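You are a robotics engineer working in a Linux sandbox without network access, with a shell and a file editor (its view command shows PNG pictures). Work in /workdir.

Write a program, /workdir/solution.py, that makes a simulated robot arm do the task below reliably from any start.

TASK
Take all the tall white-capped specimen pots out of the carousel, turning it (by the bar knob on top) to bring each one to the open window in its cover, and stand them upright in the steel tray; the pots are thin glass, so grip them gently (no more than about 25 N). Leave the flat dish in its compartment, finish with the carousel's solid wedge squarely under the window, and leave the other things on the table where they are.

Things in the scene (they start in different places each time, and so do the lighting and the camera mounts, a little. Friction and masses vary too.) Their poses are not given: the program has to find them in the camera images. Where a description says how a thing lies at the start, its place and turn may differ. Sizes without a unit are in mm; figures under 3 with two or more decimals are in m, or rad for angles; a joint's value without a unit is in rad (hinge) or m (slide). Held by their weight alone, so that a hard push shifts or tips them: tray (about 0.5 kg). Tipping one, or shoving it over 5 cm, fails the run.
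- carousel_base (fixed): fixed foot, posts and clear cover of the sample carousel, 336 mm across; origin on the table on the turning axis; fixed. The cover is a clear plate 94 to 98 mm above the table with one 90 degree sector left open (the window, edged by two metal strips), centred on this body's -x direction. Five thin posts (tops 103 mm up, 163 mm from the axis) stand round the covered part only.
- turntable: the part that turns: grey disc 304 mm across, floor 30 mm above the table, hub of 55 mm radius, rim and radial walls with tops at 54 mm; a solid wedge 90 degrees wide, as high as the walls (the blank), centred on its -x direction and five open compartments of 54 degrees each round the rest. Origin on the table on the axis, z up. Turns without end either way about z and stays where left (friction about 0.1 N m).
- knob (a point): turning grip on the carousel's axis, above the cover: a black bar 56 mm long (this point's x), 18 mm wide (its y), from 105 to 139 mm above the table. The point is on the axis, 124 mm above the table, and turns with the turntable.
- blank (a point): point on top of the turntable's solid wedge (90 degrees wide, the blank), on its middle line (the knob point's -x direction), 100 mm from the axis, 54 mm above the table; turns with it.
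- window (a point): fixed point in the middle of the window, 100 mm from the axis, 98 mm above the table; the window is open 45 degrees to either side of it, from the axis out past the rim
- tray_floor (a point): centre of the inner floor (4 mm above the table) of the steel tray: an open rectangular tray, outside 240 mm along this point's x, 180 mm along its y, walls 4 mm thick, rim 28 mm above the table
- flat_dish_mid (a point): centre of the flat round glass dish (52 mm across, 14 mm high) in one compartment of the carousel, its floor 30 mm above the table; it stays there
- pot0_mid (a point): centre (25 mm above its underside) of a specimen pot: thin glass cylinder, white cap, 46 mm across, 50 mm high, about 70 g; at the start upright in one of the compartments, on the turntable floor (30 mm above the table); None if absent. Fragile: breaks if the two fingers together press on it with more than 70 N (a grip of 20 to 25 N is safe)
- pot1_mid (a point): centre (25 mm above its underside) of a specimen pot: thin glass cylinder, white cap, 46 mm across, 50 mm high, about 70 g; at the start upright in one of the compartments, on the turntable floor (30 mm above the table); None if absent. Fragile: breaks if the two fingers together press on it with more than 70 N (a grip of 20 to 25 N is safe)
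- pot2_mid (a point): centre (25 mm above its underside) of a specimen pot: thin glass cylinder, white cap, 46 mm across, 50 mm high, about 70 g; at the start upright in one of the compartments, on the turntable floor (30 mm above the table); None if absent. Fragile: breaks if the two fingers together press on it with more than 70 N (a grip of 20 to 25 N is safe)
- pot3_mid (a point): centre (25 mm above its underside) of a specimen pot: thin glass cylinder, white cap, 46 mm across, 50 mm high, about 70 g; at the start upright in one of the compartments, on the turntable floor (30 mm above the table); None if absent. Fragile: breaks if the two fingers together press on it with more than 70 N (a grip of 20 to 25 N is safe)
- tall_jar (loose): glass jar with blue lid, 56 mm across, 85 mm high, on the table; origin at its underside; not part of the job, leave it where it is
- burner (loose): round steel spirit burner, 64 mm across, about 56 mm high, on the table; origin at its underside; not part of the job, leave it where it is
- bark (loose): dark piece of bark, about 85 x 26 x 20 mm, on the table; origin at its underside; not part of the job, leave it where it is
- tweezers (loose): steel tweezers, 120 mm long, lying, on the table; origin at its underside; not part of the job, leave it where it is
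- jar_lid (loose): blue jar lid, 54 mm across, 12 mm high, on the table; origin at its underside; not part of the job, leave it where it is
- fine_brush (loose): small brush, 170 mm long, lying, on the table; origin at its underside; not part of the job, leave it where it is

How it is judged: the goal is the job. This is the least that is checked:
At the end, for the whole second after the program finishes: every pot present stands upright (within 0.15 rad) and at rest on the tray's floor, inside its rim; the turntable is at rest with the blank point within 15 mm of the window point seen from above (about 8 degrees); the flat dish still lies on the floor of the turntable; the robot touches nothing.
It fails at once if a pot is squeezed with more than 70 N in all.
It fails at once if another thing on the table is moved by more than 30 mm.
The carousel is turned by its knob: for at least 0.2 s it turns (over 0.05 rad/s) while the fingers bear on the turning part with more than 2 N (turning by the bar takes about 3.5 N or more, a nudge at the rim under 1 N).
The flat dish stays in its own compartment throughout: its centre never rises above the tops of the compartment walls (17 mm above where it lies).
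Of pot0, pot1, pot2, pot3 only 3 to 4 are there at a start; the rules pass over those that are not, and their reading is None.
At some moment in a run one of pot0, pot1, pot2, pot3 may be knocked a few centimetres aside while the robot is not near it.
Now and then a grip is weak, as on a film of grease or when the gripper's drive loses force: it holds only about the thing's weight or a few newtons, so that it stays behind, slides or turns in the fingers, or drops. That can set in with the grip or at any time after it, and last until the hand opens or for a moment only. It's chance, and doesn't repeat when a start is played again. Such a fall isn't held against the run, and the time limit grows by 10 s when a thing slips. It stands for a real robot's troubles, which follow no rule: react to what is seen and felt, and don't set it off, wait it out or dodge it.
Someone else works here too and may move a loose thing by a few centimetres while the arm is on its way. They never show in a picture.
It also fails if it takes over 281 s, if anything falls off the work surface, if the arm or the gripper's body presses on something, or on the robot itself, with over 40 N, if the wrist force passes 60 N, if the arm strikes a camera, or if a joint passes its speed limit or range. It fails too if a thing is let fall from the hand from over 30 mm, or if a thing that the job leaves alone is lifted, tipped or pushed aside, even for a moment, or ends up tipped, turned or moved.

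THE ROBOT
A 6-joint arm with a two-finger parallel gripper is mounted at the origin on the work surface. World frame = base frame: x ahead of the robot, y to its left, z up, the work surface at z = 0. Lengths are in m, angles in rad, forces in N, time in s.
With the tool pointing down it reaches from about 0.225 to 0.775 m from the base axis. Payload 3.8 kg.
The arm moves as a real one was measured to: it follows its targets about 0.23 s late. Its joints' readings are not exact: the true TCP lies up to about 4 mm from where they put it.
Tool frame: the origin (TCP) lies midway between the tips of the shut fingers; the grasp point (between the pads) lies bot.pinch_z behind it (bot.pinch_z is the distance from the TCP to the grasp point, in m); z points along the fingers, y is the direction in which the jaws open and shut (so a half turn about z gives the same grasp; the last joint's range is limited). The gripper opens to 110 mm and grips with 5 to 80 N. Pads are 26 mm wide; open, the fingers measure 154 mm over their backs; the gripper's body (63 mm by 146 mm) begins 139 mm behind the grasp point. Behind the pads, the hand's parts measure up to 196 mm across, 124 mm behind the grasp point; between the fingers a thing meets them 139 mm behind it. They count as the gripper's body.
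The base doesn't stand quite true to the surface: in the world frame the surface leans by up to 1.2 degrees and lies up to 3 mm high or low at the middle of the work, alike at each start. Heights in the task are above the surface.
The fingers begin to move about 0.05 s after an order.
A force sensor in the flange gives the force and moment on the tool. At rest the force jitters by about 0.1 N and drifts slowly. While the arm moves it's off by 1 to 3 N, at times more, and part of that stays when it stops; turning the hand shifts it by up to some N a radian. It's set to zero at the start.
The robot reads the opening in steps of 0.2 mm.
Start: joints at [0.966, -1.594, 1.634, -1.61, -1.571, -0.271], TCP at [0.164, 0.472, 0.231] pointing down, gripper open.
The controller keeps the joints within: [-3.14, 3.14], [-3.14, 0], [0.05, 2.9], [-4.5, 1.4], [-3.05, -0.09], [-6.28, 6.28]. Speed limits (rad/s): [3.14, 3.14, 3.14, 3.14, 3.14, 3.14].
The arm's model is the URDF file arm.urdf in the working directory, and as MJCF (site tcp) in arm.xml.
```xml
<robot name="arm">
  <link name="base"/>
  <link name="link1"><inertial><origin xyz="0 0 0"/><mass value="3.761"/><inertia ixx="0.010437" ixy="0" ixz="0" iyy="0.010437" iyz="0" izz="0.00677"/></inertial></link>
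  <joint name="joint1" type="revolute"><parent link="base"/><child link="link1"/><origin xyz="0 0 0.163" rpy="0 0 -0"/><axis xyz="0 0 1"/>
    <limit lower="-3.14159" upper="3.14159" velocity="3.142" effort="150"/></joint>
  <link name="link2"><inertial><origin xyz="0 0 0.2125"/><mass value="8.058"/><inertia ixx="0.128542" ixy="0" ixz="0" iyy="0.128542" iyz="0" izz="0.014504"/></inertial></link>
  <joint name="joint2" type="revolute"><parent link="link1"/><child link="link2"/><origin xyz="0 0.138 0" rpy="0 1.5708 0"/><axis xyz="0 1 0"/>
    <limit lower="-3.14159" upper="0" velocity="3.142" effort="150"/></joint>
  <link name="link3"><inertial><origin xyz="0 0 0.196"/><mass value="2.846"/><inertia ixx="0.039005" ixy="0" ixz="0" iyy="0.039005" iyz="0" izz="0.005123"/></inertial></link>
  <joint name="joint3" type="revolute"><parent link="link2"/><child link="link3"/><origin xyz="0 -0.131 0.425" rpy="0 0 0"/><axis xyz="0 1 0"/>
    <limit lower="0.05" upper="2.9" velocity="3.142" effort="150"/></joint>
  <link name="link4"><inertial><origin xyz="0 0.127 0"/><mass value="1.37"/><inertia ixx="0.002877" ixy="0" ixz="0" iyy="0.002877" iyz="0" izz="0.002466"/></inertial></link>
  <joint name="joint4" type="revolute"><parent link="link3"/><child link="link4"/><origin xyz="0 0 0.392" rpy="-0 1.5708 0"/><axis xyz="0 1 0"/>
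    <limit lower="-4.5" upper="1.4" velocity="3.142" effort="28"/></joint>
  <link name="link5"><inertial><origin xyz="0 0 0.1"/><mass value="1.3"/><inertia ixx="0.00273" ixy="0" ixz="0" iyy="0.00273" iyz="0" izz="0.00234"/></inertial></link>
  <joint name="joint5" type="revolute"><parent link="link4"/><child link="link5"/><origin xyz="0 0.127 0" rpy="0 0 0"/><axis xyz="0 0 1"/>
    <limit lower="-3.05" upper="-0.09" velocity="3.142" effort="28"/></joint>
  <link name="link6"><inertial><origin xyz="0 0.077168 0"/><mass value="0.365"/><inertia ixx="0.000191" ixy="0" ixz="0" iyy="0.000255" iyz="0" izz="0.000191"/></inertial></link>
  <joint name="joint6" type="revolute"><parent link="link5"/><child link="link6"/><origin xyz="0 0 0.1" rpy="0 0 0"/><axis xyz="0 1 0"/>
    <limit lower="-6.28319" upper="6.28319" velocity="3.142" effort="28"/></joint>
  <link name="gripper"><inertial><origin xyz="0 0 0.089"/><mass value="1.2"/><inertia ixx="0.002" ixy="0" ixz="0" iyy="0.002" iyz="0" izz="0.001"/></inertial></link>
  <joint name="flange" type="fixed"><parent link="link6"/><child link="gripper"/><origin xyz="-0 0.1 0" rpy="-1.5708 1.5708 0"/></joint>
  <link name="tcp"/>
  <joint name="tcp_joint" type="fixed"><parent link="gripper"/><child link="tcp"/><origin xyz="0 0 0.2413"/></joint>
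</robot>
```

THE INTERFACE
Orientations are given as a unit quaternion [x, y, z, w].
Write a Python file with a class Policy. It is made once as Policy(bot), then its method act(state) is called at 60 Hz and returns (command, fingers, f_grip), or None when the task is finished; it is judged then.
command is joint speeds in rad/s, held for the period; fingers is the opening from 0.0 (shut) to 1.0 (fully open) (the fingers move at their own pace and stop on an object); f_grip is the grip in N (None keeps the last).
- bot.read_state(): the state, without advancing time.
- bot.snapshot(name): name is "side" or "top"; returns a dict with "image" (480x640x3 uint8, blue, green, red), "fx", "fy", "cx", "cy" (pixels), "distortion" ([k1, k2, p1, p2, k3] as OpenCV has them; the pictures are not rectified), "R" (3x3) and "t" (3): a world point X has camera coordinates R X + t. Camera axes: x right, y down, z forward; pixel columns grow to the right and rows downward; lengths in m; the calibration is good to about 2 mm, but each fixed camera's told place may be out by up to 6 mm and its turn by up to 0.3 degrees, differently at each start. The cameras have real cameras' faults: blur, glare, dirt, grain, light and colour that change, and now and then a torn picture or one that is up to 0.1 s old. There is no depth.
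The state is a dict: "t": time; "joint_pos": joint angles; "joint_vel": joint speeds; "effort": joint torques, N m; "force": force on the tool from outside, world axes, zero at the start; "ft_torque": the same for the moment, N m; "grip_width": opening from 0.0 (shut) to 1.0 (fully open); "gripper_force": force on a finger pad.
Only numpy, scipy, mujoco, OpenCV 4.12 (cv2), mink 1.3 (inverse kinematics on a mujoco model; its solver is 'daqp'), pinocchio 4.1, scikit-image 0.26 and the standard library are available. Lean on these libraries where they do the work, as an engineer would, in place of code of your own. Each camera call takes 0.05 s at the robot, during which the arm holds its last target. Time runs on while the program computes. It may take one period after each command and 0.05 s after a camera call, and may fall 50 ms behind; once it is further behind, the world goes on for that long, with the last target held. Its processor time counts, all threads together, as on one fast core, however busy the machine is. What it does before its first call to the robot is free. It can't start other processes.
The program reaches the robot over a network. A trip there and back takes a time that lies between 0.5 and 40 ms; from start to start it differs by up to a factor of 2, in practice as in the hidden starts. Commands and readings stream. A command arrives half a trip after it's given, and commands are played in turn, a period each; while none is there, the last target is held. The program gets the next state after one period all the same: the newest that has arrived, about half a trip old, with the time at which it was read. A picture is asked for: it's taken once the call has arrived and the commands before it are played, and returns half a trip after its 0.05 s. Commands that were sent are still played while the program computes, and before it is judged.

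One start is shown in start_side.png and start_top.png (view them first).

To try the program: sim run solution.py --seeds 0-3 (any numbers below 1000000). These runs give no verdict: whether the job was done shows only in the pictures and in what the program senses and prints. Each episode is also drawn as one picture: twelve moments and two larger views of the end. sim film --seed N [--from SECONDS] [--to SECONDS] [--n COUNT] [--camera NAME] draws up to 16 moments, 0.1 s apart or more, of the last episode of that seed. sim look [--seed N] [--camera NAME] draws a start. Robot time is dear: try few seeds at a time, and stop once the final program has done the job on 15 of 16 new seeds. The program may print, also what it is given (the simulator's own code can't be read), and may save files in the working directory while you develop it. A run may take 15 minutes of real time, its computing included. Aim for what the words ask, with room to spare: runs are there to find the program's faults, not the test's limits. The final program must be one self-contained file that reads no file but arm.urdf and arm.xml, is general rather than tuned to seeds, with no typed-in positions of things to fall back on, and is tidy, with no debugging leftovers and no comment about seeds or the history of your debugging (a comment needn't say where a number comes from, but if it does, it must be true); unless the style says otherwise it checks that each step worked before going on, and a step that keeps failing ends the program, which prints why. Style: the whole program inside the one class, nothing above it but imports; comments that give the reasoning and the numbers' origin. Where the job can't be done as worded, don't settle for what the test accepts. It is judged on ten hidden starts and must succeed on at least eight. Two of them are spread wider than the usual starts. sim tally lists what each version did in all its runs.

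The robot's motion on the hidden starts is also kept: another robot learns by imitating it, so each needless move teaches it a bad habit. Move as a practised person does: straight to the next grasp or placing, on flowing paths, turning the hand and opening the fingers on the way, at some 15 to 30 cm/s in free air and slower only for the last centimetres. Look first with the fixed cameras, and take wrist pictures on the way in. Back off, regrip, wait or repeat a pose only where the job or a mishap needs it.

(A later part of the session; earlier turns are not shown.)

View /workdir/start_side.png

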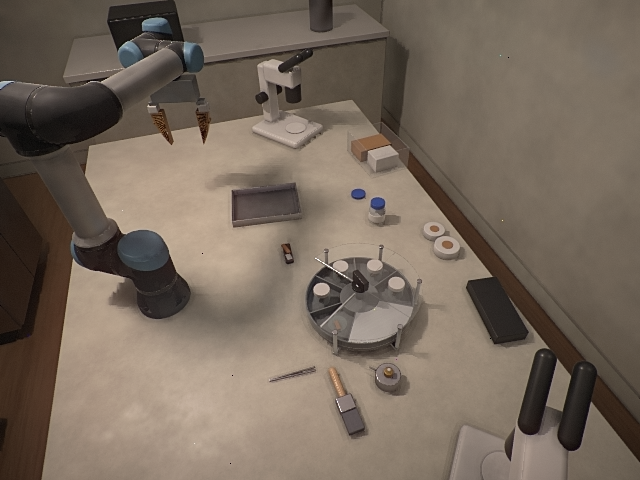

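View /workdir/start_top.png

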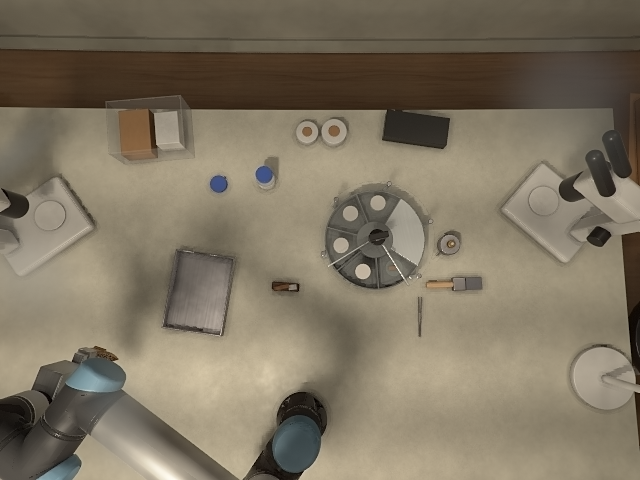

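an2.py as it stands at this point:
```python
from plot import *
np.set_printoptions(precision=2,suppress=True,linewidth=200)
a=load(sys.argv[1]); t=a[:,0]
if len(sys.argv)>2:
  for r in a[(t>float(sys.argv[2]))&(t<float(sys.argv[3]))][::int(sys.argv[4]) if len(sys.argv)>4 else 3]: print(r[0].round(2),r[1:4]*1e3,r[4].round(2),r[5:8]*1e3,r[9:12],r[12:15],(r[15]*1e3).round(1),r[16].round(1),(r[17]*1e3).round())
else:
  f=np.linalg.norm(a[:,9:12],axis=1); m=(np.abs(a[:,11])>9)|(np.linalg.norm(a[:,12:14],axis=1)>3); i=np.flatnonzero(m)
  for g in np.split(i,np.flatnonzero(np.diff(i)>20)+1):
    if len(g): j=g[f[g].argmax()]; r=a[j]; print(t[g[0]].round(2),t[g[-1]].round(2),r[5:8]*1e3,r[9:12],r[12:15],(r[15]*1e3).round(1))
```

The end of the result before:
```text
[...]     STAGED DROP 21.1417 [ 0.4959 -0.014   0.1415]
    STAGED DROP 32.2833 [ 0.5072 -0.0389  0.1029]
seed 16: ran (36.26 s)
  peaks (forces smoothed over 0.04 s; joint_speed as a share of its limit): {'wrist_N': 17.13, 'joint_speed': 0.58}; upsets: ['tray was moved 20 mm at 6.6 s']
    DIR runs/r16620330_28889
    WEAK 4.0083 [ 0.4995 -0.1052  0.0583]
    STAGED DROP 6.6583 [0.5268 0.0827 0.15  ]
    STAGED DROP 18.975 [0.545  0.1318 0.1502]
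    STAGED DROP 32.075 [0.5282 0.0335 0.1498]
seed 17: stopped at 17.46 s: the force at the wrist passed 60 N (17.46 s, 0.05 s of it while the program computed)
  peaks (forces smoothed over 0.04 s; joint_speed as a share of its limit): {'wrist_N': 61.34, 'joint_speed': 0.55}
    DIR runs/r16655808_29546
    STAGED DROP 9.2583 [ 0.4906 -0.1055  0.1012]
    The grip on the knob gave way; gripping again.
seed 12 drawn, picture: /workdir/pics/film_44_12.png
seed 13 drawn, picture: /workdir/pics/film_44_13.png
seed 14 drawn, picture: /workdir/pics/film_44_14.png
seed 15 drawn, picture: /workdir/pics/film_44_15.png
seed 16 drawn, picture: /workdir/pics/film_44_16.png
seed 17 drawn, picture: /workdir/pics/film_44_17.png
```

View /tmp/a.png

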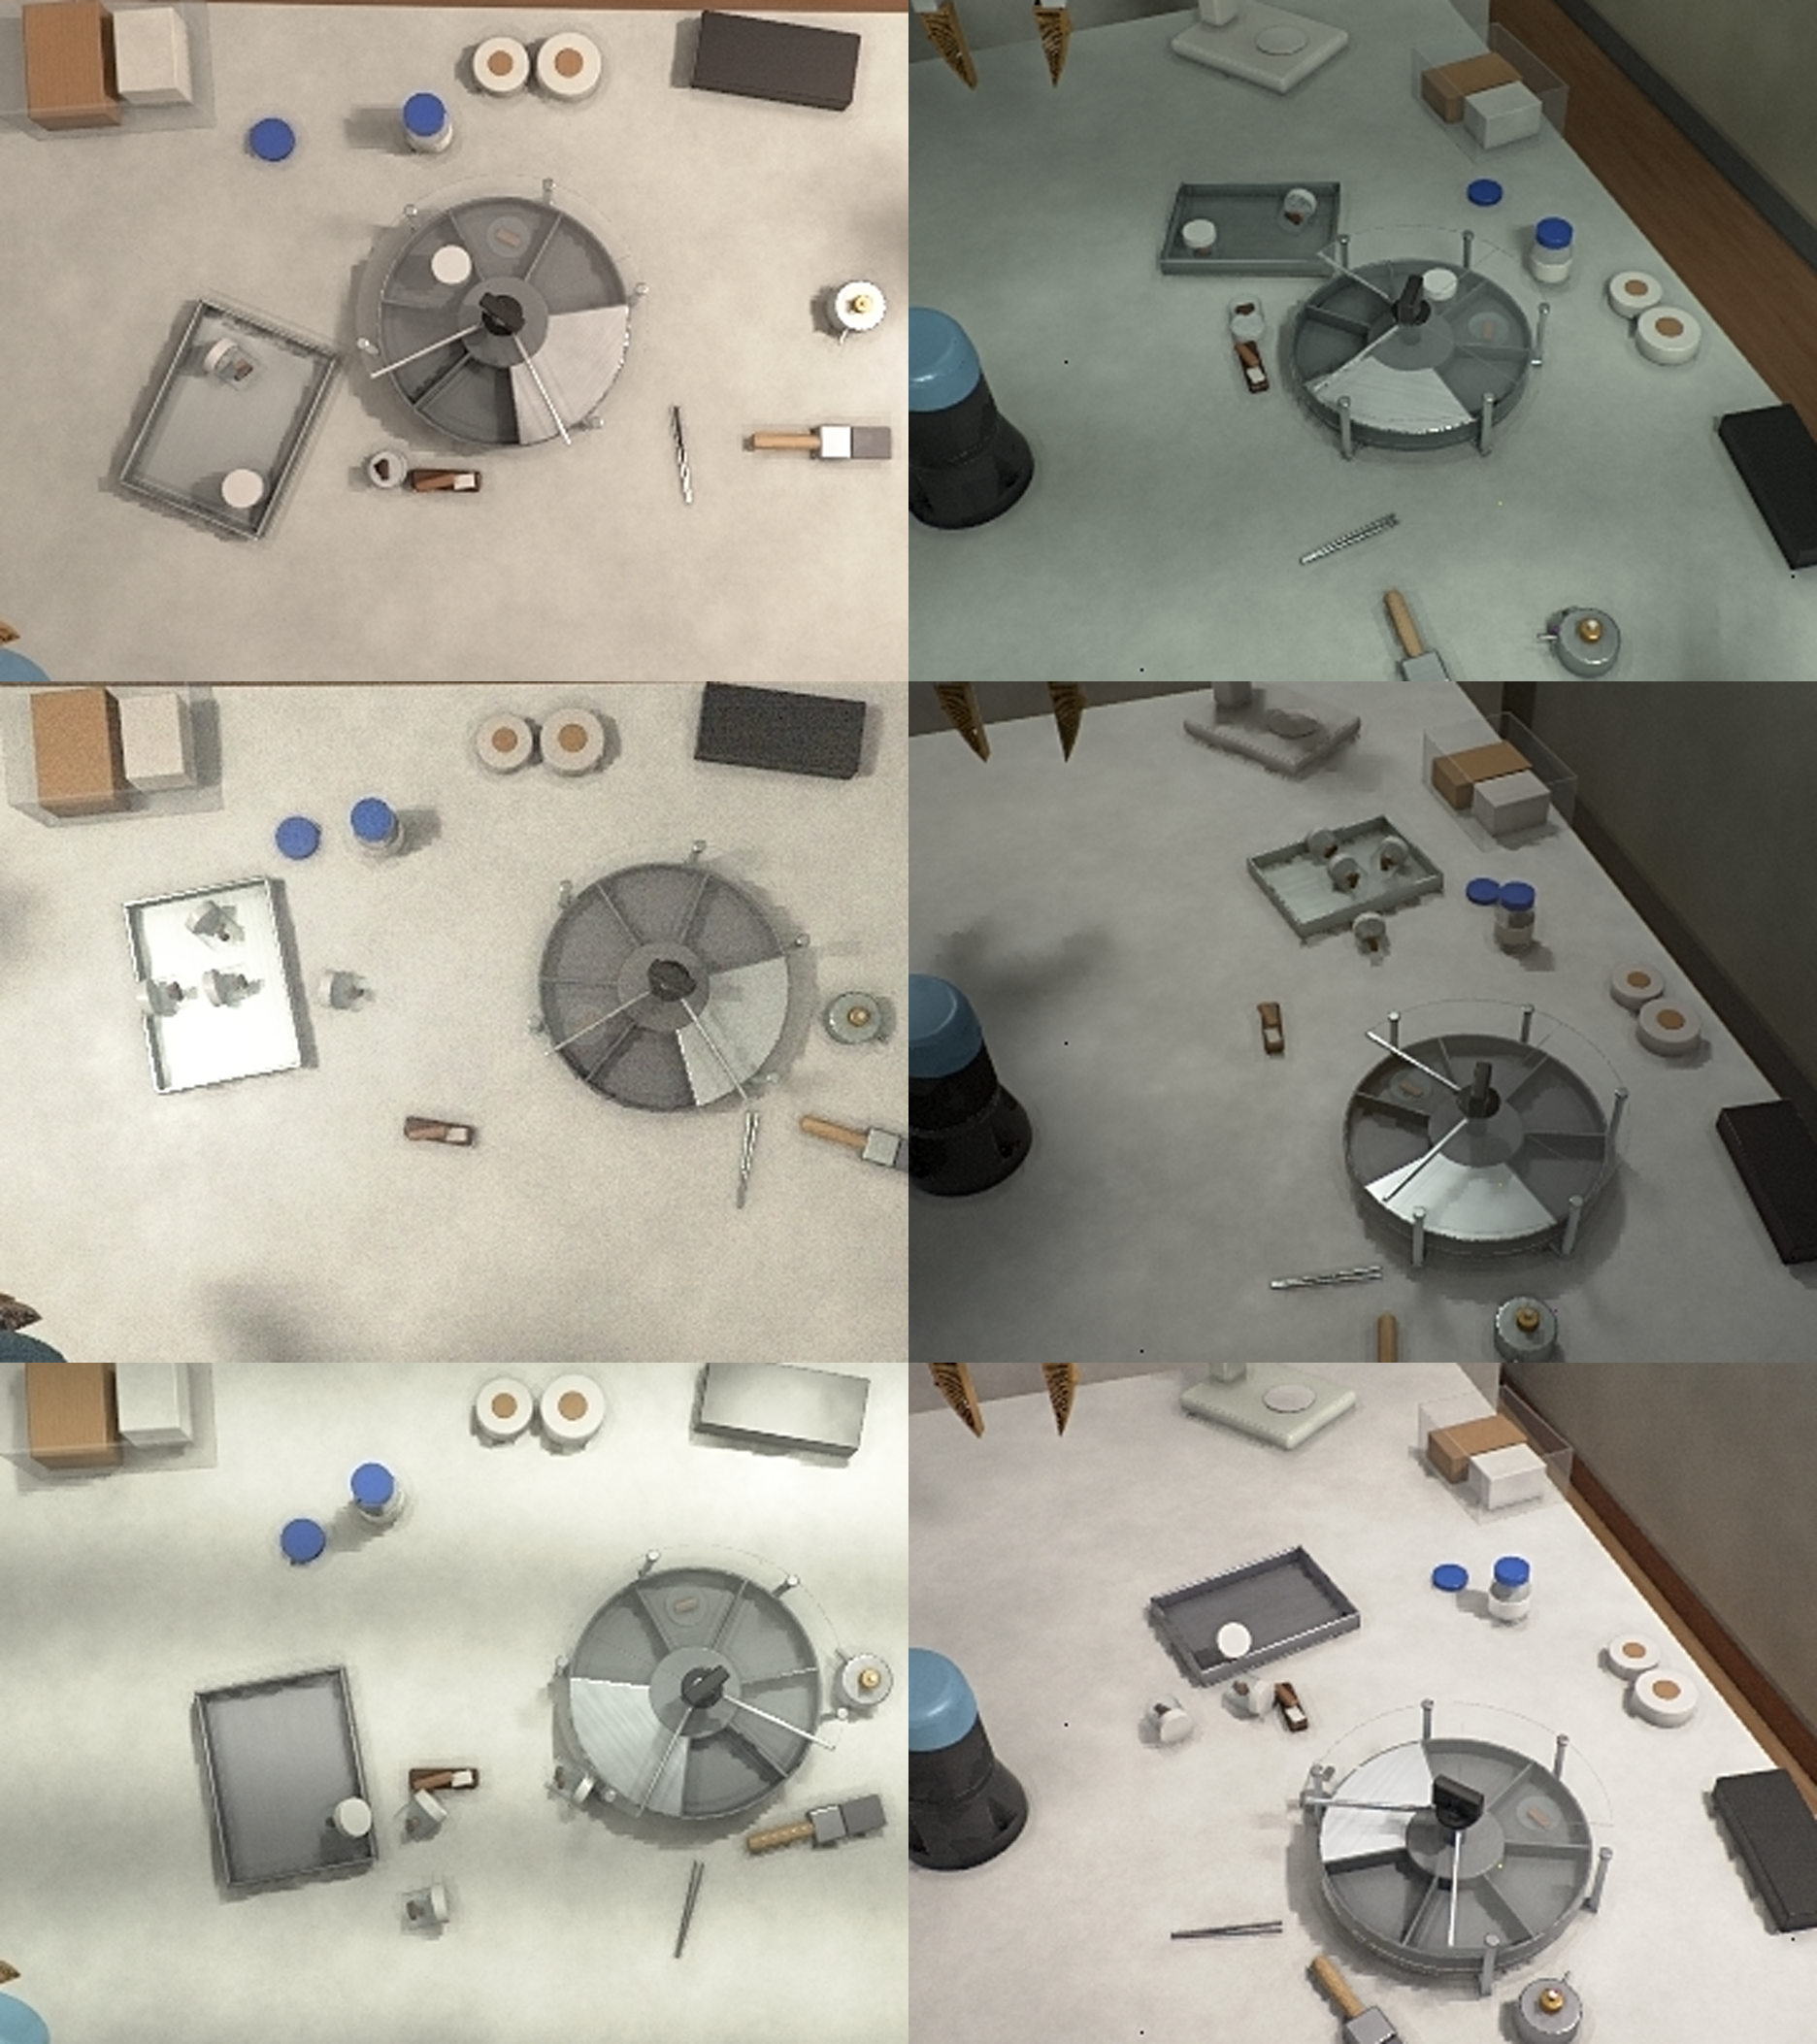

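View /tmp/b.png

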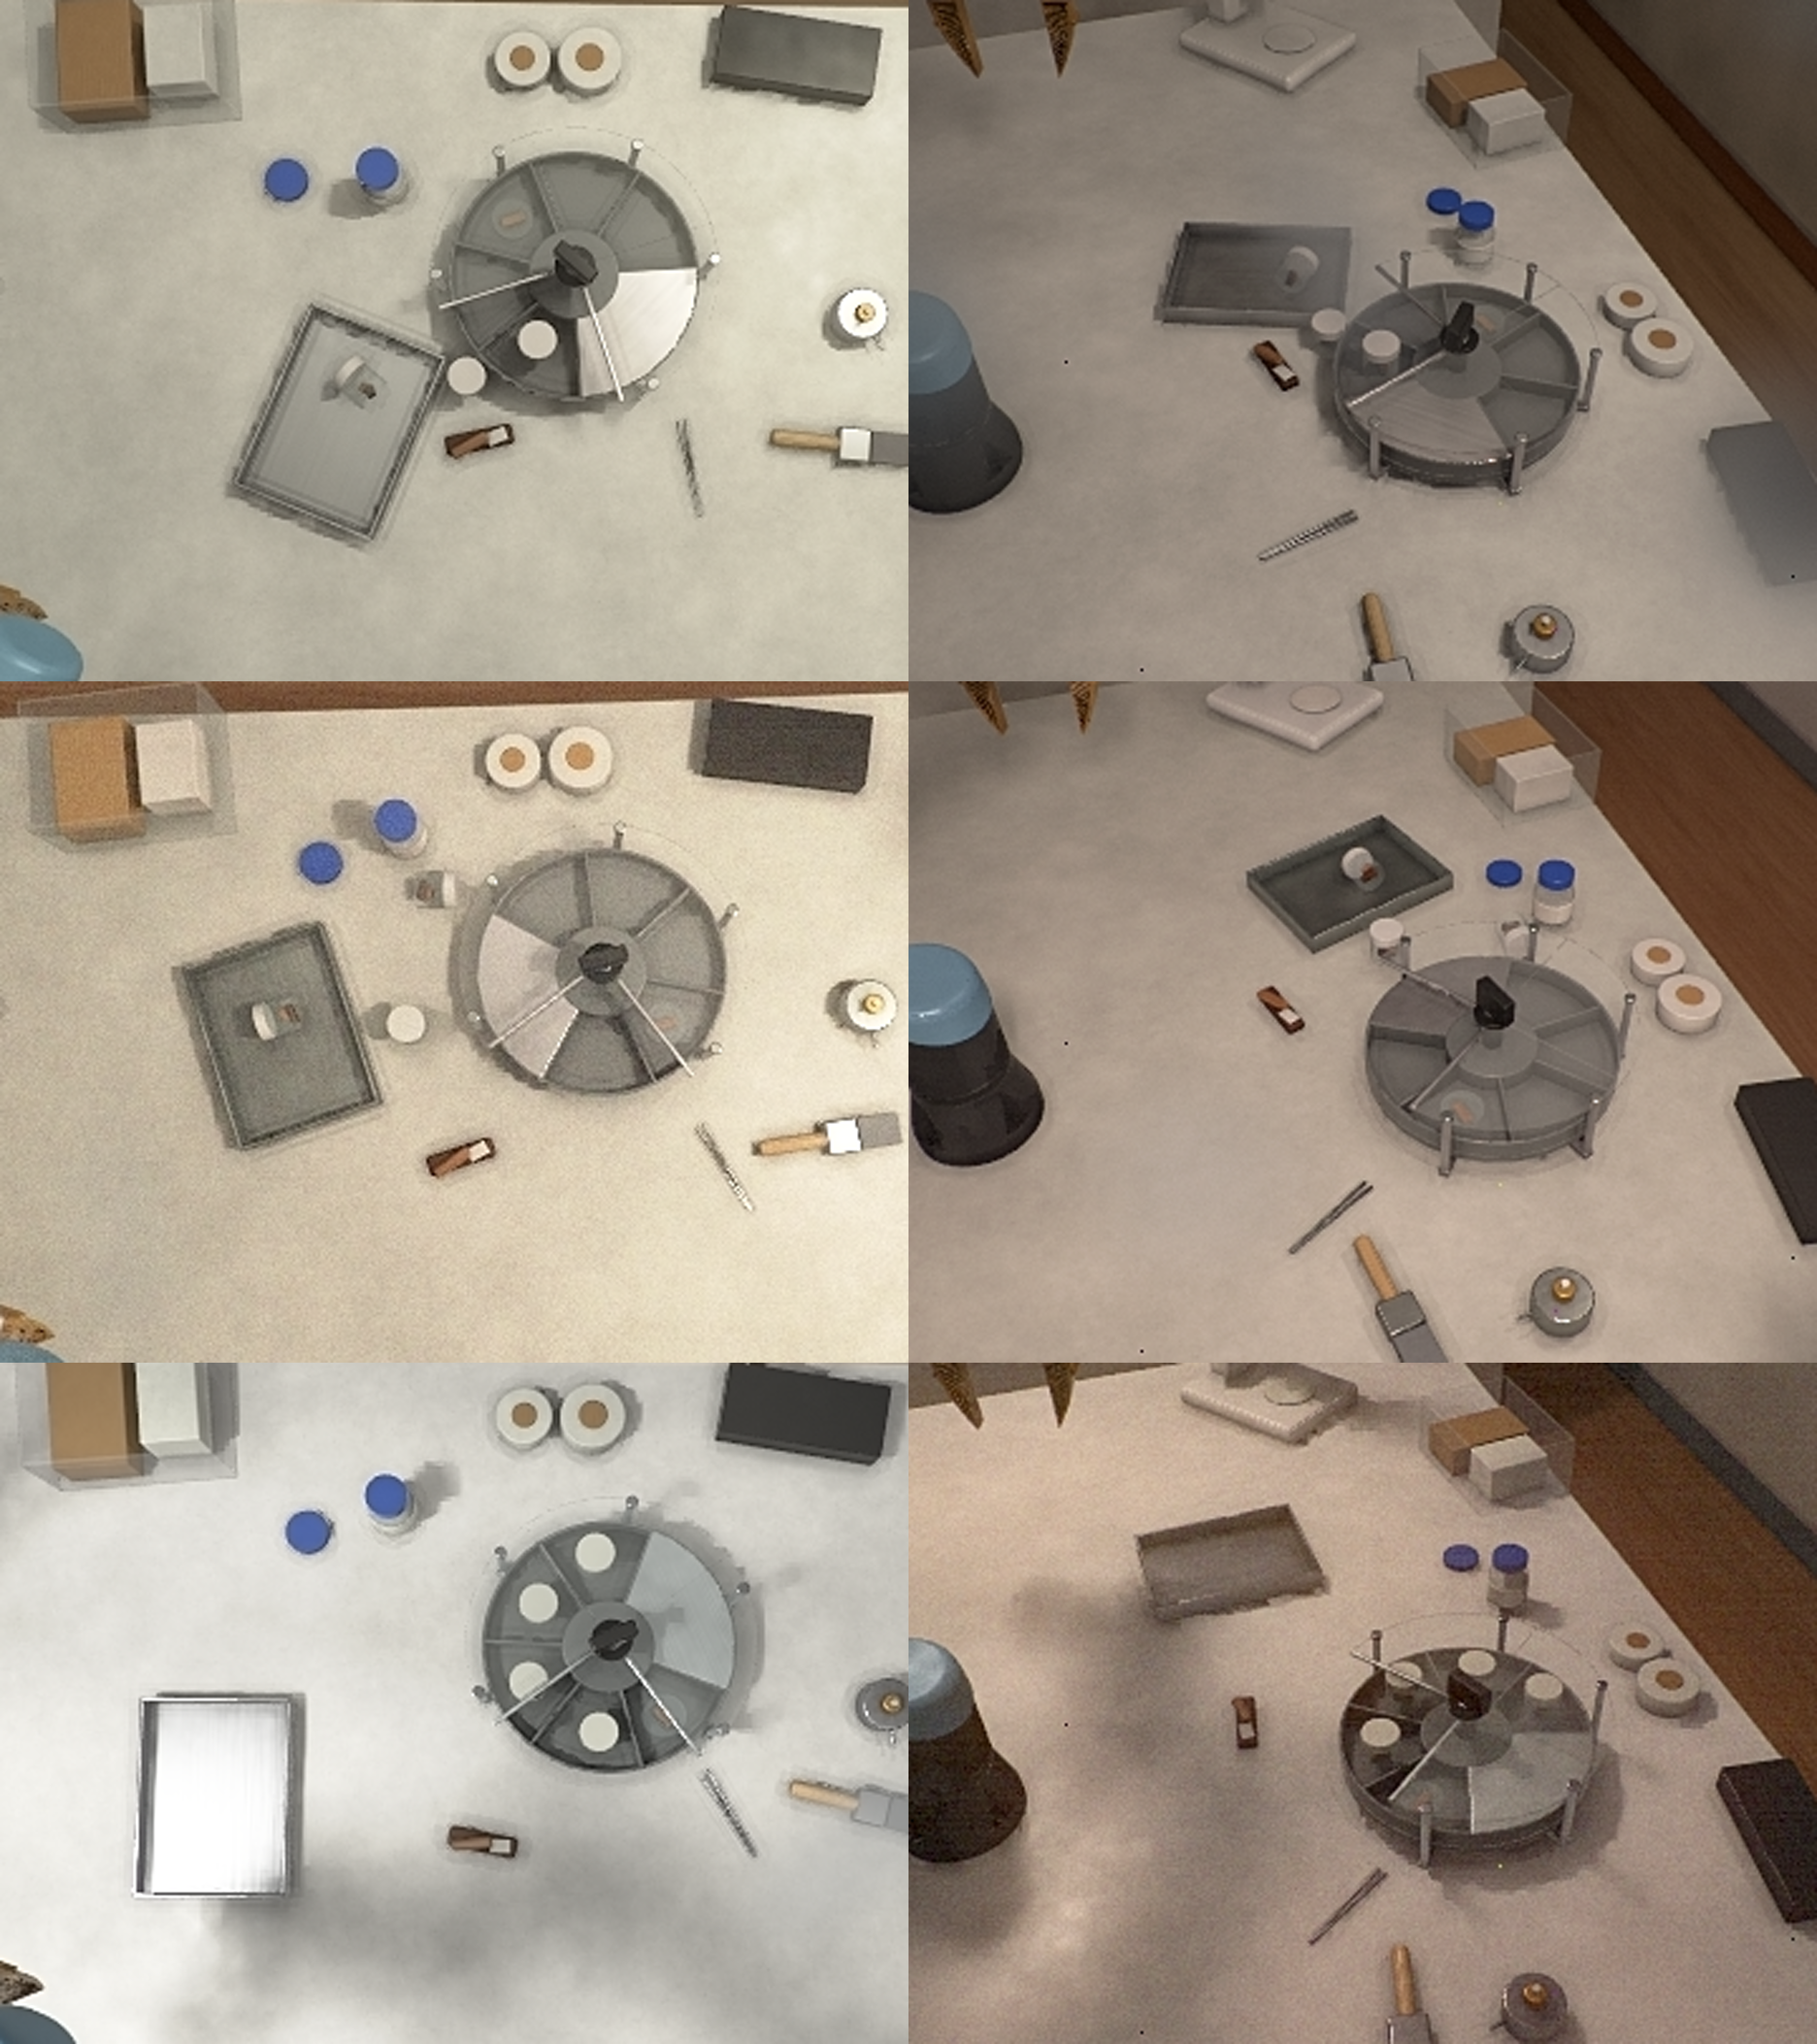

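```bash
cd /workdir; python3 an2.py 26473 17.1 19.9 4;echo; python3 an2.py 26472 17.1 19.3 5;echo; python3 an2.py 28889 3.5 5.5 5; echo; python3 an2.py 29546 15.4 18 4; python3 an2.py 26473; grep -A22 29546 o2.txt | cut -c1-200
```

View /workdir/pics/film_44_17.png

```text
17.11 [ 465.9  -178.11   58.  ] -3.43 [ 465.91 -178.11   58.61] [3.62 2.39 0.12] [-0.21  0.04  0.11] 48.6 0.4 37.0
17.18 [ 465.9  -178.11   58.  ] -3.43 [ 465.95 -178.12   58.39] [3.37 3.7  2.92] [0.25 0.15 0.1 ] 43.4 18.3 33.0
17.32 [ 465.9  -178.11   58.01] -3.43 [ 466.   -178.16   58.33] [2.39 3.98 5.26] [0.31 0.46 0.11] 43.4 18.0 33.0
17.39 [ 465.9  -178.11   58.65] -3.43 [ 466.03 -178.16   58.32] [2.26 3.95 5.9 ] [0.36 0.52 0.12] 43.4 18.0 33.0
17.46 [ 465.9  -178.11   62.32] -3.43 [ 466.02 -178.17   58.32] [2.08 3.97 5.81] [0.38 0.52 0.12] 43.4 18.0 33.0
17.52 [ 465.9  -178.11   70.98] -3.43 [ 465.99 -178.14   58.39] [3.62 3.09 1.42] [0.01 0.03 0.11] 43.4 18.0 33.0
17.59 [ 465.9  -178.11   83.89] -3.43 [ 465.81 -178.06   59.05] [ 3.82  2.67 -1.29] [-0.05  0.02  0.1 ] 43.4 18.0 33.0
17.66 [ 465.9  -178.11   94.8 ] -3.43 [ 465.68 -178.     61.76] [ 3.46  3.12 -1.92] [-0.05  0.02  0.11] 43.8 8.8 33.0
17.73 [ 465.9  -178.11   94.44] -3.43 [ 465.71 -178.     67.46] [ 4.08  2.3  -2.12] [-0.05  0.03  0.11] 44.2 6.2 33.0
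17.79 [ 465.9  -178.11   92.4 ] -3.43 [ 465.95 -178.15   75.6 ] [ 3.62  1.7  -0.68] [-0.06  0.02  0.1 ] 42.6 18.0 33.0
17.86 [ 465.9  -178.11   87.59] -3.43 [ 466.21 -178.34   82.72] [3.25 2.19 0.49] [-0.05  0.01  0.11] 42.6 18.0 33.0
17.92 [ 465.9  -178.11   80.42] -3.43 [ 466.24 -178.36   87.06] [ 3.27  2.2  -0.03] [-0.04  0.01  0.11] 42.6 18.0 33.0
17.99 [ 465.9  -178.11   72.38] -3.43 [ 466.2  -178.33   88.48] [ 3.64  2.54 -0.05] [-0.05  0.02  0.09] 42.6 18.0 33.0
18.06 [ 465.9  -178.11   65.21] -3.43 [ 466.18 -178.29   87.07] [3.91 2.45 0.77] [-0.04 -0.    0.1 ] 42.6 18.0 33.0
18.12 [ 465.9  -178.11   60.4 ] -3.43 [ 466.12 -178.22   83.21] [3.88 2.42 0.38] [-0.06  0.01  0.09] 42.6 18.0 33.0
18.19 [ 465.9  -178.11   58.36] -3.43 [ 466.08 -178.2    77.81] [ 4.35  1.93 -0.37] [-0.03 -0.01  0.1 ] 42.6 18.0 33.0
18.26 [ 465.9  -178.11   58.  ] -3.43 [ 466.   -178.18   72.15] [ 4.3   2.33 -1.29] [-0.06  0.    0.11] 42.6 18.0 33.0
18.32 [ 465.9  -178.11   58.  ] -3.43 [ 465.9  -178.13   67.22] [ 3.55  2.99 -1.06] [-0.06 -0.    0.11] 42.6 18.0 33.0
18.39 [ 465.9  -178.11   58.  ] -3.43 [ 465.85 -178.08   63.62] [ 3.58  3.08 -0.77] [-0.04 -0.01  0.1 ] 42.6 18.0 33.0
18.46 [ 465.9  -178.11   58.  ] -3.43 [ 465.86 -178.09   61.31] [ 4.03  2.95 -0.4 ] [-0.03  0.07  0.1 ] 42.6 18.0 33.0
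18.52 [ 465.9  -178.11   58.  ] -3.43 [ 466.12 -178.35   60.54] [-1.98  5.33 20.24] [0.94 1.91 0.16] 42.6 18.0 33.0
18.59 [ 465.9  -178.11   58.  ] -3.43 [ 466.35 -178.6    60.26] [-3.85  6.08 25.68] [1.11 2.39 0.18] 42.8 18.0 33.0
18.66 [ 465.9  -178.11   58.  ] -3.43 [ 466.47 -178.72   60.08] [-4.32  6.27 28.62] [1.2  2.67 0.2 ] 42.8 18.0 33.0
18.73 [ 465.9  -178.11   58.  ] -3.43 [ 466.55 -178.8    60.  ] [-4.85  6.36 30.35] [1.27 2.84 0.19] 42.8 18.0 33.0
18.79 [ 465.9  -178.11   58.  ] -3.43 [ 466.58 -178.85   59.94] [-5.37  6.43 31.51] [1.31 2.99 0.2 ] 42.8 18.0 33.0
18.86 [ 465.9  -178.11   58.  ] -3.43 [ 466.6  -178.87   59.91] [-5.8   6.71 32.3 ] [1.36 3.07 0.22] 42.8 18.0 33.0
18.92 [ 465.9  -178.11   58.  ] -3.43 [ 466.59 -178.87   59.89] [-5.91  7.01 32.32] [1.38 3.13 0.21] 42.8 18.0 33.0
18.99 [ 465.9  -178.11   58.  ] -3.43 [ 466.6  -178.88   59.88] [-6.01  6.98 32.69] [1.38 3.16 0.21] 42.8 18.0 33.0
19.06 [ 465.9  -178.11   58.  ] -3.43 [ 466.61 -178.89   59.88] [-6.01  6.97 32.65] [1.38 3.15 0.21] 42.8 18.0 72.0
19.12 [ 465.9  -178.11   58.  ] -3.43 [ 466.6  -178.88   59.86] [-6.07  6.87 32.84] [1.37 3.14 0.2 ] 42.8 18.0 72.0
19.19 [ 465.9  -178.11   58.  ] -3.43 [ 466.19 -178.35   58.75] [ 3.44  3.09 -0.19] [-0.01  0.03  0.1 ] 56.8 0.0 72.0
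19.26 [ 465.9  -178.11   58.  ] -3.43 [ 465.93 -178.14   58.17] [3.65 2.54 0.35] [-0.06 -0.    0.11] 68.2 0.0 72.0
19.32 [ 465.9  -178.11   58.  ] -3.43 [ 465.91 -178.12   58.05] [3.64 2.49 0.41] [-0.06 -0.    0.11] 71.0 0.0 72.0
19.39 [ 465.9  -178.11   58.  ] -3.43 [ 465.9  -178.11   58.01] [3.71 2.58 0.06] [-0.06  0.01  0.12] 71.8 0.0 59.0
19.46 [ 465.9  -178.11   58.  ] -3.43 [ 465.91 -178.12   58.01] [3.67 2.65 0.43] [-0.05 -0.01  0.1 ] 69.2 0.0 53.0
19.52 [ 465.9  -178.11   58.  ] -3.43 [ 465.91 -178.12   58.01] [3.78 2.66 0.26] [-0.04  0.    0.11] 60.6 0.0 48.0
19.59 [ 465.9  -178.11   58.  ] -3.43 [ 465.91 -178.12   58.  ] [3.87 2.83 0.13] [-0.04  0.01  0.12] 54.2 0.0 43.0
19.66 [ 465.9  -178.11   58.  ] -3.43 [ 465.92 -178.11   58.01] [3.97 2.53 0.34] [-0.04  0.    0.11] 48.6 0.0 37.0
19.73 [ 465.9  -178.11   58.  ] -3.43 [ 465.92 -178.11   58.01] [3.74 2.48 0.35] [-0.05 -0.01  0.11] 43.2 14.7 33.0
19.88 [ 465.9  -178.11   58.01] -3.43 [ 465.9  -178.12   58.  ] [3.67 2.56 0.29] [-0.06 -0.01  0.1 ] 42.8 18.0 33.0

17.11 [ 434.13 -285.69   58.  ] 0.35 [ 434.22 -285.71   61.94] [0.83 0.6  0.05] [-0.07  0.02 -0.02] 72.0 0.0 56.0
17.19 [ 434.13 -285.69   58.  ] 0.35 [ 434.13 -285.65   59.96] [0.75 0.88 0.07] [-0.04  0.04 -0.04] 63.4 0.0 49.0
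17.27 [ 434.13 -285.69   58.  ] 0.35 [ 434.12 -285.67   58.98] [0.67 1.21 0.21] [-0.05  0.02 -0.03] 54.8 0.0 43.0
17.36 [ 434.13 -285.69   58.  ] 0.35 [ 434.13 -285.66   58.48] [ 0.92  0.95 -0.  ] [-0.05  0.03 -0.02] 47.8 0.0 36.0
17.44 [ 434.13 -285.69   58.  ] 0.35 [ 434.13 -285.7    58.29] [-0.1   1.87  3.35] [ 0.25  0.31 -0.02] 43.4 18.0 33.0
17.62 [ 434.13 -285.69   58.13] 0.35 [ 434.18 -285.74   58.19] [0.8  0.72 1.33] [-0.07  0.01 -0.02] 43.6 9.6 33.0
17.71 [ 434.13 -285.69   58.11] 0.35 [ 434.16 -285.75   58.11] [0.93 0.92 1.23] [-0.09 -0.02 -0.02] 43.8 8.5 33.0
17.79 [ 434.13 -285.69   58.06] 0.35 [ 434.17 -285.75   58.12] [0.83 0.73 0.84] [-0.11 -0.05 -0.03] 43.8 8.5 33.0
17.88 [ 434.13 -285.69   58.01] 0.35 [ 434.17 -285.74   58.13] [0.95 0.49 0.74] [-0.12 -0.07 -0.02] 43.8 8.5 33.0
17.96 [ 434.13 -285.69   58.  ] 0.35 [ 434.16 -285.73   58.11] [1.06 0.78 1.  ] [-0.11 -0.07 -0.02] 43.8 8.5 33.0
18.04 [ 434.13 -285.69   58.  ] 0.35 [ 434.17 -285.73   58.1 ] [1.05 0.77 0.95] [-0.09 -0.03 -0.04] 43.8 8.5 72.0
18.12 [ 434.13 -285.69   58.  ] 0.35 [ 434.12 -285.69   58.05] [1.01 0.79 0.29] [-0.06  0.02 -0.02] 55.4 0.0 72.0
18.21 [ 434.13 -285.69   58.  ] 0.35 [ 434.1  -285.69   58.  ] [0.78 0.85 0.27] [-0.05  0.03 -0.02] 69.0 0.0 72.0
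18.29 [ 434.13 -285.69   58.  ] 0.35 [ 434.12 -285.69   58.01] [0.95 0.62 0.32] [-0.05  0.02 -0.02] 71.4 0.0 65.0
18.38 [ 434.13 -285.69   58.  ] 0.35 [ 434.11 -285.68   57.99] [0.87 0.66 0.28] [-0.05  0.03 -0.04] 71.4 0.0 55.0
18.46 [ 434.13 -285.69   58.  ] 0.35 [ 434.12 -285.68   58.  ] [0.87 0.77 0.35] [-0.06  0.02 -0.03] 61.4 0.0 48.0
18.54 [ 434.13 -285.69   58.  ] 0.35 [ 434.12 -285.68   57.99] [0.68 0.76 0.28] [-0.06  0.02 -0.01] 53.4 0.0 41.0
18.62 [ 434.13 -285.69   58.  ] 0.35 [ 434.13 -285.67   58.  ] [0.98 0.84 0.31] [-0.05  0.03 -0.02] 46.4 0.0 35.0
18.71 [ 434.13 -285.69   58.  ] 0.35 [ 434.12 -285.7    58.  ] [0.96 0.56 0.06] [-0.08  0.01 -0.01] 42.8 18.0 33.0
18.88 [ 434.13 -285.69   58.65] 0.35 [ 434.11 -285.68   57.98] [0.85 0.48 0.38] [-0.1   0.   -0.03] 42.8 18.0 33.0
18.97 [ 434.13 -285.69   63.99] 0.35 [ 434.11 -285.7    58.  ] [ 1.03  0.23 -0.19] [-0.11 -0.03 -0.03] 42.8 18.0 33.0
19.05 [ 434.13 -285.69   77.05] 0.35 [ 434.02 -285.59   58.23] [ 1.    0.56 -1.45] [-0.05  0.02 -0.02] 42.8 18.0 33.0
19.13 [ 434.13 -285.69   94.8 ] 0.35 [ 433.95 -285.5    60.33] [ 0.5   0.82 -1.98] [-0.06  0.01 -0.03] 42.8 18.0 33.0
19.22 [ 434.08 -285.36  113.2 ] 0.35 [ 433.93 -285.48   66.5 ] [ 0.84  0.48 -3.33] [-0.07  0.01 -0.01] 42.8 18.0 33.0

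3.51 [ 499.36 -105.17   58.  ] -3.31 [ 499.33 -105.09   63.41] [-4.02  2.88 -0.34] [0.09 0.17 0.13] 72.0 0.0 59.0
3.59 [ 499.36 -105.17   58.  ] -3.31 [ 499.34 -105.13   60.82] [-3.93  3.06  0.13] [0.08 0.18 0.15] 67.2 0.0 52.0
3.68 [ 499.36 -105.17   58.  ] -3.31 [ 499.33 -105.14   59.41] [-3.95  2.87  0.27] [0.08 0.16 0.13] 57.2 0.0 45.0
3.76 [ 499.36 -105.17   58.  ] -3.31 [ 499.34 -105.14   58.69] [-3.83  2.51  0.57] [0.07 0.17 0.14] 50.0 0.0 39.0
3.84 [ 499.36 -105.17   58.  ] -3.31 [ 499.37 -105.17   58.38] [-4.08  3.55  2.91] [0.29 0.32 0.15] 43.4 18.3 33.0
4.01 [ 499.36 -105.17   58.01] -3.31 [ 499.49 -105.22   58.26] [-3.68  2.98  1.15] [0.04 0.08 0.14] 44.0 7.2 33.0
4.09 [ 499.36 -105.17   58.01] -3.31 [ 499.41 -105.21   58.11] [-3.74  2.98  0.44] [0.05 0.13 0.13] 44.8 3.4 33.0
4.18 [ 499.36 -105.17   58.  ] -3.31 [ 499.4  -105.21   58.08] [-3.92  2.8   0.65] [0.06 0.13 0.13] 44.8 3.3 33.0
4.26 [ 499.36 -105.17   58.  ] -3.31 [ 499.4  -105.2    58.07] [-3.89  3.08  0.64] [0.05 0.15 0.14] 44.8 3.3 33.0
4.34 [ 499.36 -105.17   58.  ] -3.31 [ 499.39 -105.2    58.05] [-3.88  3.06  0.75] [0.07 0.14 0.14] 44.8 3.3 33.0
4.42 [ 499.36 -105.17   58.  ] -3.31 [ 499.39 -105.2    58.06] [-3.89  2.94  0.69] [0.07 0.15 0.14] 44.8 3.3 72.0
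4.51 [ 499.36 -105.17   58.  ] -3.31 [ 499.37 -105.19   58.02] [-3.84  2.83  0.25] [0.08 0.18 0.15] 58.8 0.0 72.0
4.59 [ 499.36 -105.17   58.  ] -3.31 [ 499.36 -105.17   58.02] [-3.89  2.7   0.41] [0.08 0.16 0.12] 69.6 0.0 72.0
4.68 [ 499.36 -105.17   58.  ] -3.31 [ 499.36 -105.19   58.01] [-4.08  3.03  0.22] [0.08 0.17 0.14] 71.6 0.0 65.0
4.76 [ 499.36 -105.17   58.  ] -3.31 [ 499.36 -105.19   58.02] [-3.71  3.04  0.23] [0.08 0.18 0.13] 71.0 0.0 55.0
4.84 [ 499.36 -105.17   58.  ] -3.31 [ 499.36 -105.18   58.01] [-3.96  2.7   0.31] [0.06 0.17 0.14] 60.6 0.0 48.0
4.92 [ 499.36 -105.17   58.  ] -3.31 [ 499.36 -105.19   58.02] [-4.    2.82  0.41] [0.07 0.17 0.15] 52.8 0.0 41.0
5.01 [ 499.36 -105.17   58.  ] -3.31 [ 499.36 -105.19   58.02] [-3.77  2.96  0.28] [0.07 0.17 0.14] 45.8 0.0 35.0
5.09 [ 499.36 -105.17   58.  ] -3.31 [ 499.37 -105.18   58.02] [-3.92  2.82  0.19] [0.06 0.17 0.14] 42.8 18.0 33.0
5.26 [ 499.36 -105.17   58.65] -3.31 [ 499.36 -105.18   58.01] [-3.99  2.89  0.39] [0.08 0.16 0.13] 42.8 18.0 33.0
5.34 [ 499.36 -105.17   63.99] -3.31 [ 499.36 -105.19   58.03] [-3.59  2.88 -0.04] [0.06 0.14 0.14] 42.8 18.0 33.0
5.42 [ 499.36 -105.17   77.05] -3.31 [ 499.24 -105.14   58.36] [-3.86  2.81 -1.  ] [0.06 0.18 0.14] 42.8 18.0 33.0

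15.42 [ 590.17 -122.99  119.48] 2.01 [ 583.79 -113.15  149.95] [ 2.92 -4.41  0.92] [-0.06 -0.01 -0.14] 72.0 0.0 72.0
15.48 [ 590.17 -122.99  116.77] 2.01 [ 586.42 -117.24  141.23] [ 3.4  -3.69  0.38] [-0.02  0.01 -0.13] 72.0 0.0 72.0
15.55 [ 590.17 -122.99  114.78] 2.01 [ 588.02 -119.68  133.51] [ 2.52 -3.47 -0.3 ] [ 0.02  0.04 -0.14] 72.0 0.0 72.0
15.62 [ 590.17 -122.99  113.36] 2.01 [ 588.92 -121.1   127.36] [ 2.46 -3.66 -0.37] [ 0.07  0.06 -0.15] 72.0 0.0 72.0
15.68 [ 590.17 -122.99  113.  ] 2.01 [ 589.45 -121.92  122.61] [ 2.21 -3.63 -0.14] [ 0.07  0.08 -0.16] 72.0 0.0 72.0
15.75 [ 590.17 -122.99  113.  ] 2.01 [ 589.74 -122.38  119.1 ] [ 2.49 -3.05  0.66] [ 0.08  0.07 -0.14] 72.0 0.0 62.0
15.82 [ 590.17 -122.99  113.  ] 2.01 [ 589.92 -122.64  116.69] [ 2.62 -3.57  0.03] [ 0.09  0.08 -0.14] 70.0 0.0 49.0
15.88 [ 590.17 -122.99  113.  ] 2.01 [ 590.   -122.79  115.15] [ 2.45 -3.18  0.18] [ 0.09  0.09 -0.13] 60.2 0.0 35.0
15.95 [ 590.17 -122.99  113.  ] 2.01 [ 590.07 -122.87  114.23] [ 2.33 -3.56  0.57] [ 0.11  0.05 -0.16] 47.8 0.0 28.0
16.02 [ 590.17 -122.99  113.  ] 2.01 [ 590.11 -122.93  113.71] [ 2.01 -3.54  0.63] [ 0.1   0.07 -0.13] 35.8 0.0 23.0
16.08 [ 590.17 -122.99  113.  ] 2.01 [ 590.14 -122.95  113.4 ] [ 2.27 -3.68  0.59] [ 0.09  0.06 -0.13] 28.4 0.0 17.0
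16.15 [ 590.17 -122.99  113.  ] 2.01 [ 590.15 -122.99  113.22] [ 2.22 -3.58  0.73] [ 0.08  0.06 -0.13] 22.6 0.0 12.0
16.22 [ 590.17 -122.99  113.  ] 2.01 [ 590.16 -122.98  113.12] [ 1.92 -3.6   1.2 ] [ 0.09  0.16 -0.15] 17.4 7.2 7.0
16.28 [ 590.16 -122.98  113.  ] 2.01 [ 590.16 -122.97  113.11] [ 1.53 -2.98  1.6 ] [ 0.16  0.21 -0.15] 17.6 6.0 7.0
16.35 [ 590.16 -122.97  113.  ] 2.01 [ 590.18 -122.98  113.1 ] [ 1.86 -2.87  1.87] [ 0.18  0.23 -0.14] 16.8 18.0 7.0
16.42 [ 590.15 -122.96  113.  ] 2.01 [ 590.18 -122.98  113.1 ] [ 1.45 -3.16  2.02] [ 0.17  0.25 -0.15] 16.8 18.0 7.0
16.48 [ 590.15 -122.96  113.  ] 2.03 [ 590.19 -122.97  113.1 ] [ 1.7  -3.06  1.95] [ 0.18  0.25 -0.15] 16.8 18.0 7.0
16.55 [ 590.15 -122.95  113.  ] 2.06 [ 590.18 -122.97  113.1 ] [ 1.48 -3.    1.86] [ 0.19  0.23 -0.18] 16.8 18.0 7.0
16.62 [ 590.14 -122.95  113.  ] 2.12 [ 590.18 -122.95  113.1 ] [ 1.83 -3.06  1.82] [ 0.19  0.22 -0.21] 16.8 18.0 7.0
16.68 [ 590.14 -122.94  113.  ] 2.19 [ 590.18 -122.95  113.11] [ 1.98 -2.73  2.14] [ 0.21  0.23 -0.3 ] 16.8 18.1 7.0
16.75 [ 590.13 -122.94  113.  ] 2.28 [ 590.19 -122.96  113.1 ] [ 1.86 -2.97  2.17] [ 0.2   0.24 -0.35] 16.6 18.2 7.0
16.82 [ 590.13 -122.94  113.  ] 2.37 [ 590.17 -122.96  113.1 ] [ 1.73 -2.58  2.05] [ 0.19  0.23 -0.3 ] 16.6 18.1 7.0
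16.88 [ 590.12 -122.95  113.  ] 2.45 [ 590.17 -122.95  113.09] [ 1.92 -2.81  2.12] [ 0.18  0.24 -0.32] 16.6 18.1 7.0
16.95 [ 590.12 -122.95  113.  ] 2.54 [ 590.16 -122.96  113.09] [ 2.3  -2.17  2.08] [ 0.15  0.28 -0.29] 16.6 18.1 7.0
17.02 [ 590.11 -122.95  113.  ] 2.63 [ 590.15 -122.96  113.1 ] [ 1.53 -3.1   2.3 ] [ 0.14  0.26 -0.3 ] 16.6 18.1 7.0
17.08 [ 590.11 -122.96  113.  ] 2.71 [ 590.14 -122.97  113.12] [ 1.43 -1.56  2.2 ] [ 0.12  0.29 -0.27] 16.6 18.1 7.0
17.15 [ 590.1  -122.96  113.  ] 2.8 [ 590.14 -122.98  113.1 ] [ 2.03 -2.58  1.83] [ 0.1   0.33 -0.26] 16.6 18.1 7.0
17.22 [ 590.05 -122.95  113.  ] 2.87 [ 590.54 -122.08  113.06] [ -9.09 -20.64   2.56] [-5.88  3.72 -0.22] 16.8 18.1 7.0
17.28 [ 589.98 -122.93  113.  ] 2.91 [ 593.09 -116.7   112.88] [-11.32 -40.39  -0.2 ] [-11.84   4.54  -0.11] 27.8 18.3 72.0
17.35 [ 589.98 -122.93  113.  ] 2.91 [ 599.45 -101.25  112.57] [ -2.27 -41.33  -5.81] [-12.05   1.76   0.07] 61.6 17.9 72.0
17.42 [ 589.98 -122.93  113.  ] 2.91 [605.05 -83.15 112.01] [  0.65 -37.7   -9.74] [-11.18   0.72   0.23] 100.0 17.6 72.0
13.29 13.61 [ 567.04 -206.7   113.24] [  1.53 -11.43  -1.44] [-4.58  0.65  0.1 ] 16.6
18.48 19.14 [ 466.6  -178.88   59.86] [-6.07  6.87 32.84] [1.37 3.14 0.2 ] 42.8
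    DIR runs/r16655808_29546
    [ 0.5845 -0.1185] {'top': ([-0.0013,  0.0024]), 'side': ([ 0.0031, -0.0056])} [172. 212.] [0, 1, 2, 3] 1.0531417 5.2784514 5.523241 1.3190722
    knob 4.4 0.016607511312217195 20.51489621400833 19
    turned 6.2833 0.016607511312217195 {'top': ([-0.007 ,  0.0069]), 'side': ([-0.0026, -0.0011])}
    blank -0.3 5.6363926
       caps [0.6881 0.1695 0.6474 0.8056 0.2971] [0, 1, 2, 3]
    tray top [ 0.     -0.0002] 0.968751
    pot 8.6583 0.04341963800904977 18.000571793527342
    STAGED DROP 9.2583 [ 0.4906 -0.1055  0.1012]
    blank -1.3 6.17588
       caps [0.726  0.7642 0.6542 0.801  0.1766] [0, 1, 2]
    knob 16.3167 0.01680760180995475 19.2898428440094 0
    The grip on the knob gave way; gripping again.
seed 12 drawn, picture: /workdir/pics/film_44_12.png
seed 13 drawn, picture: /workdir/pics/film_44_13.png
seed 14 drawn, picture: /workdir/pics/film_44_14.png
seed 15 drawn, picture: /workdir/pics/film_44_15.png
seed 16 drawn, picture: /workdir/pics/film_44_16.png
seed 17 drawn, picture: /workdir/pics/film_44_17.png
6 run
```

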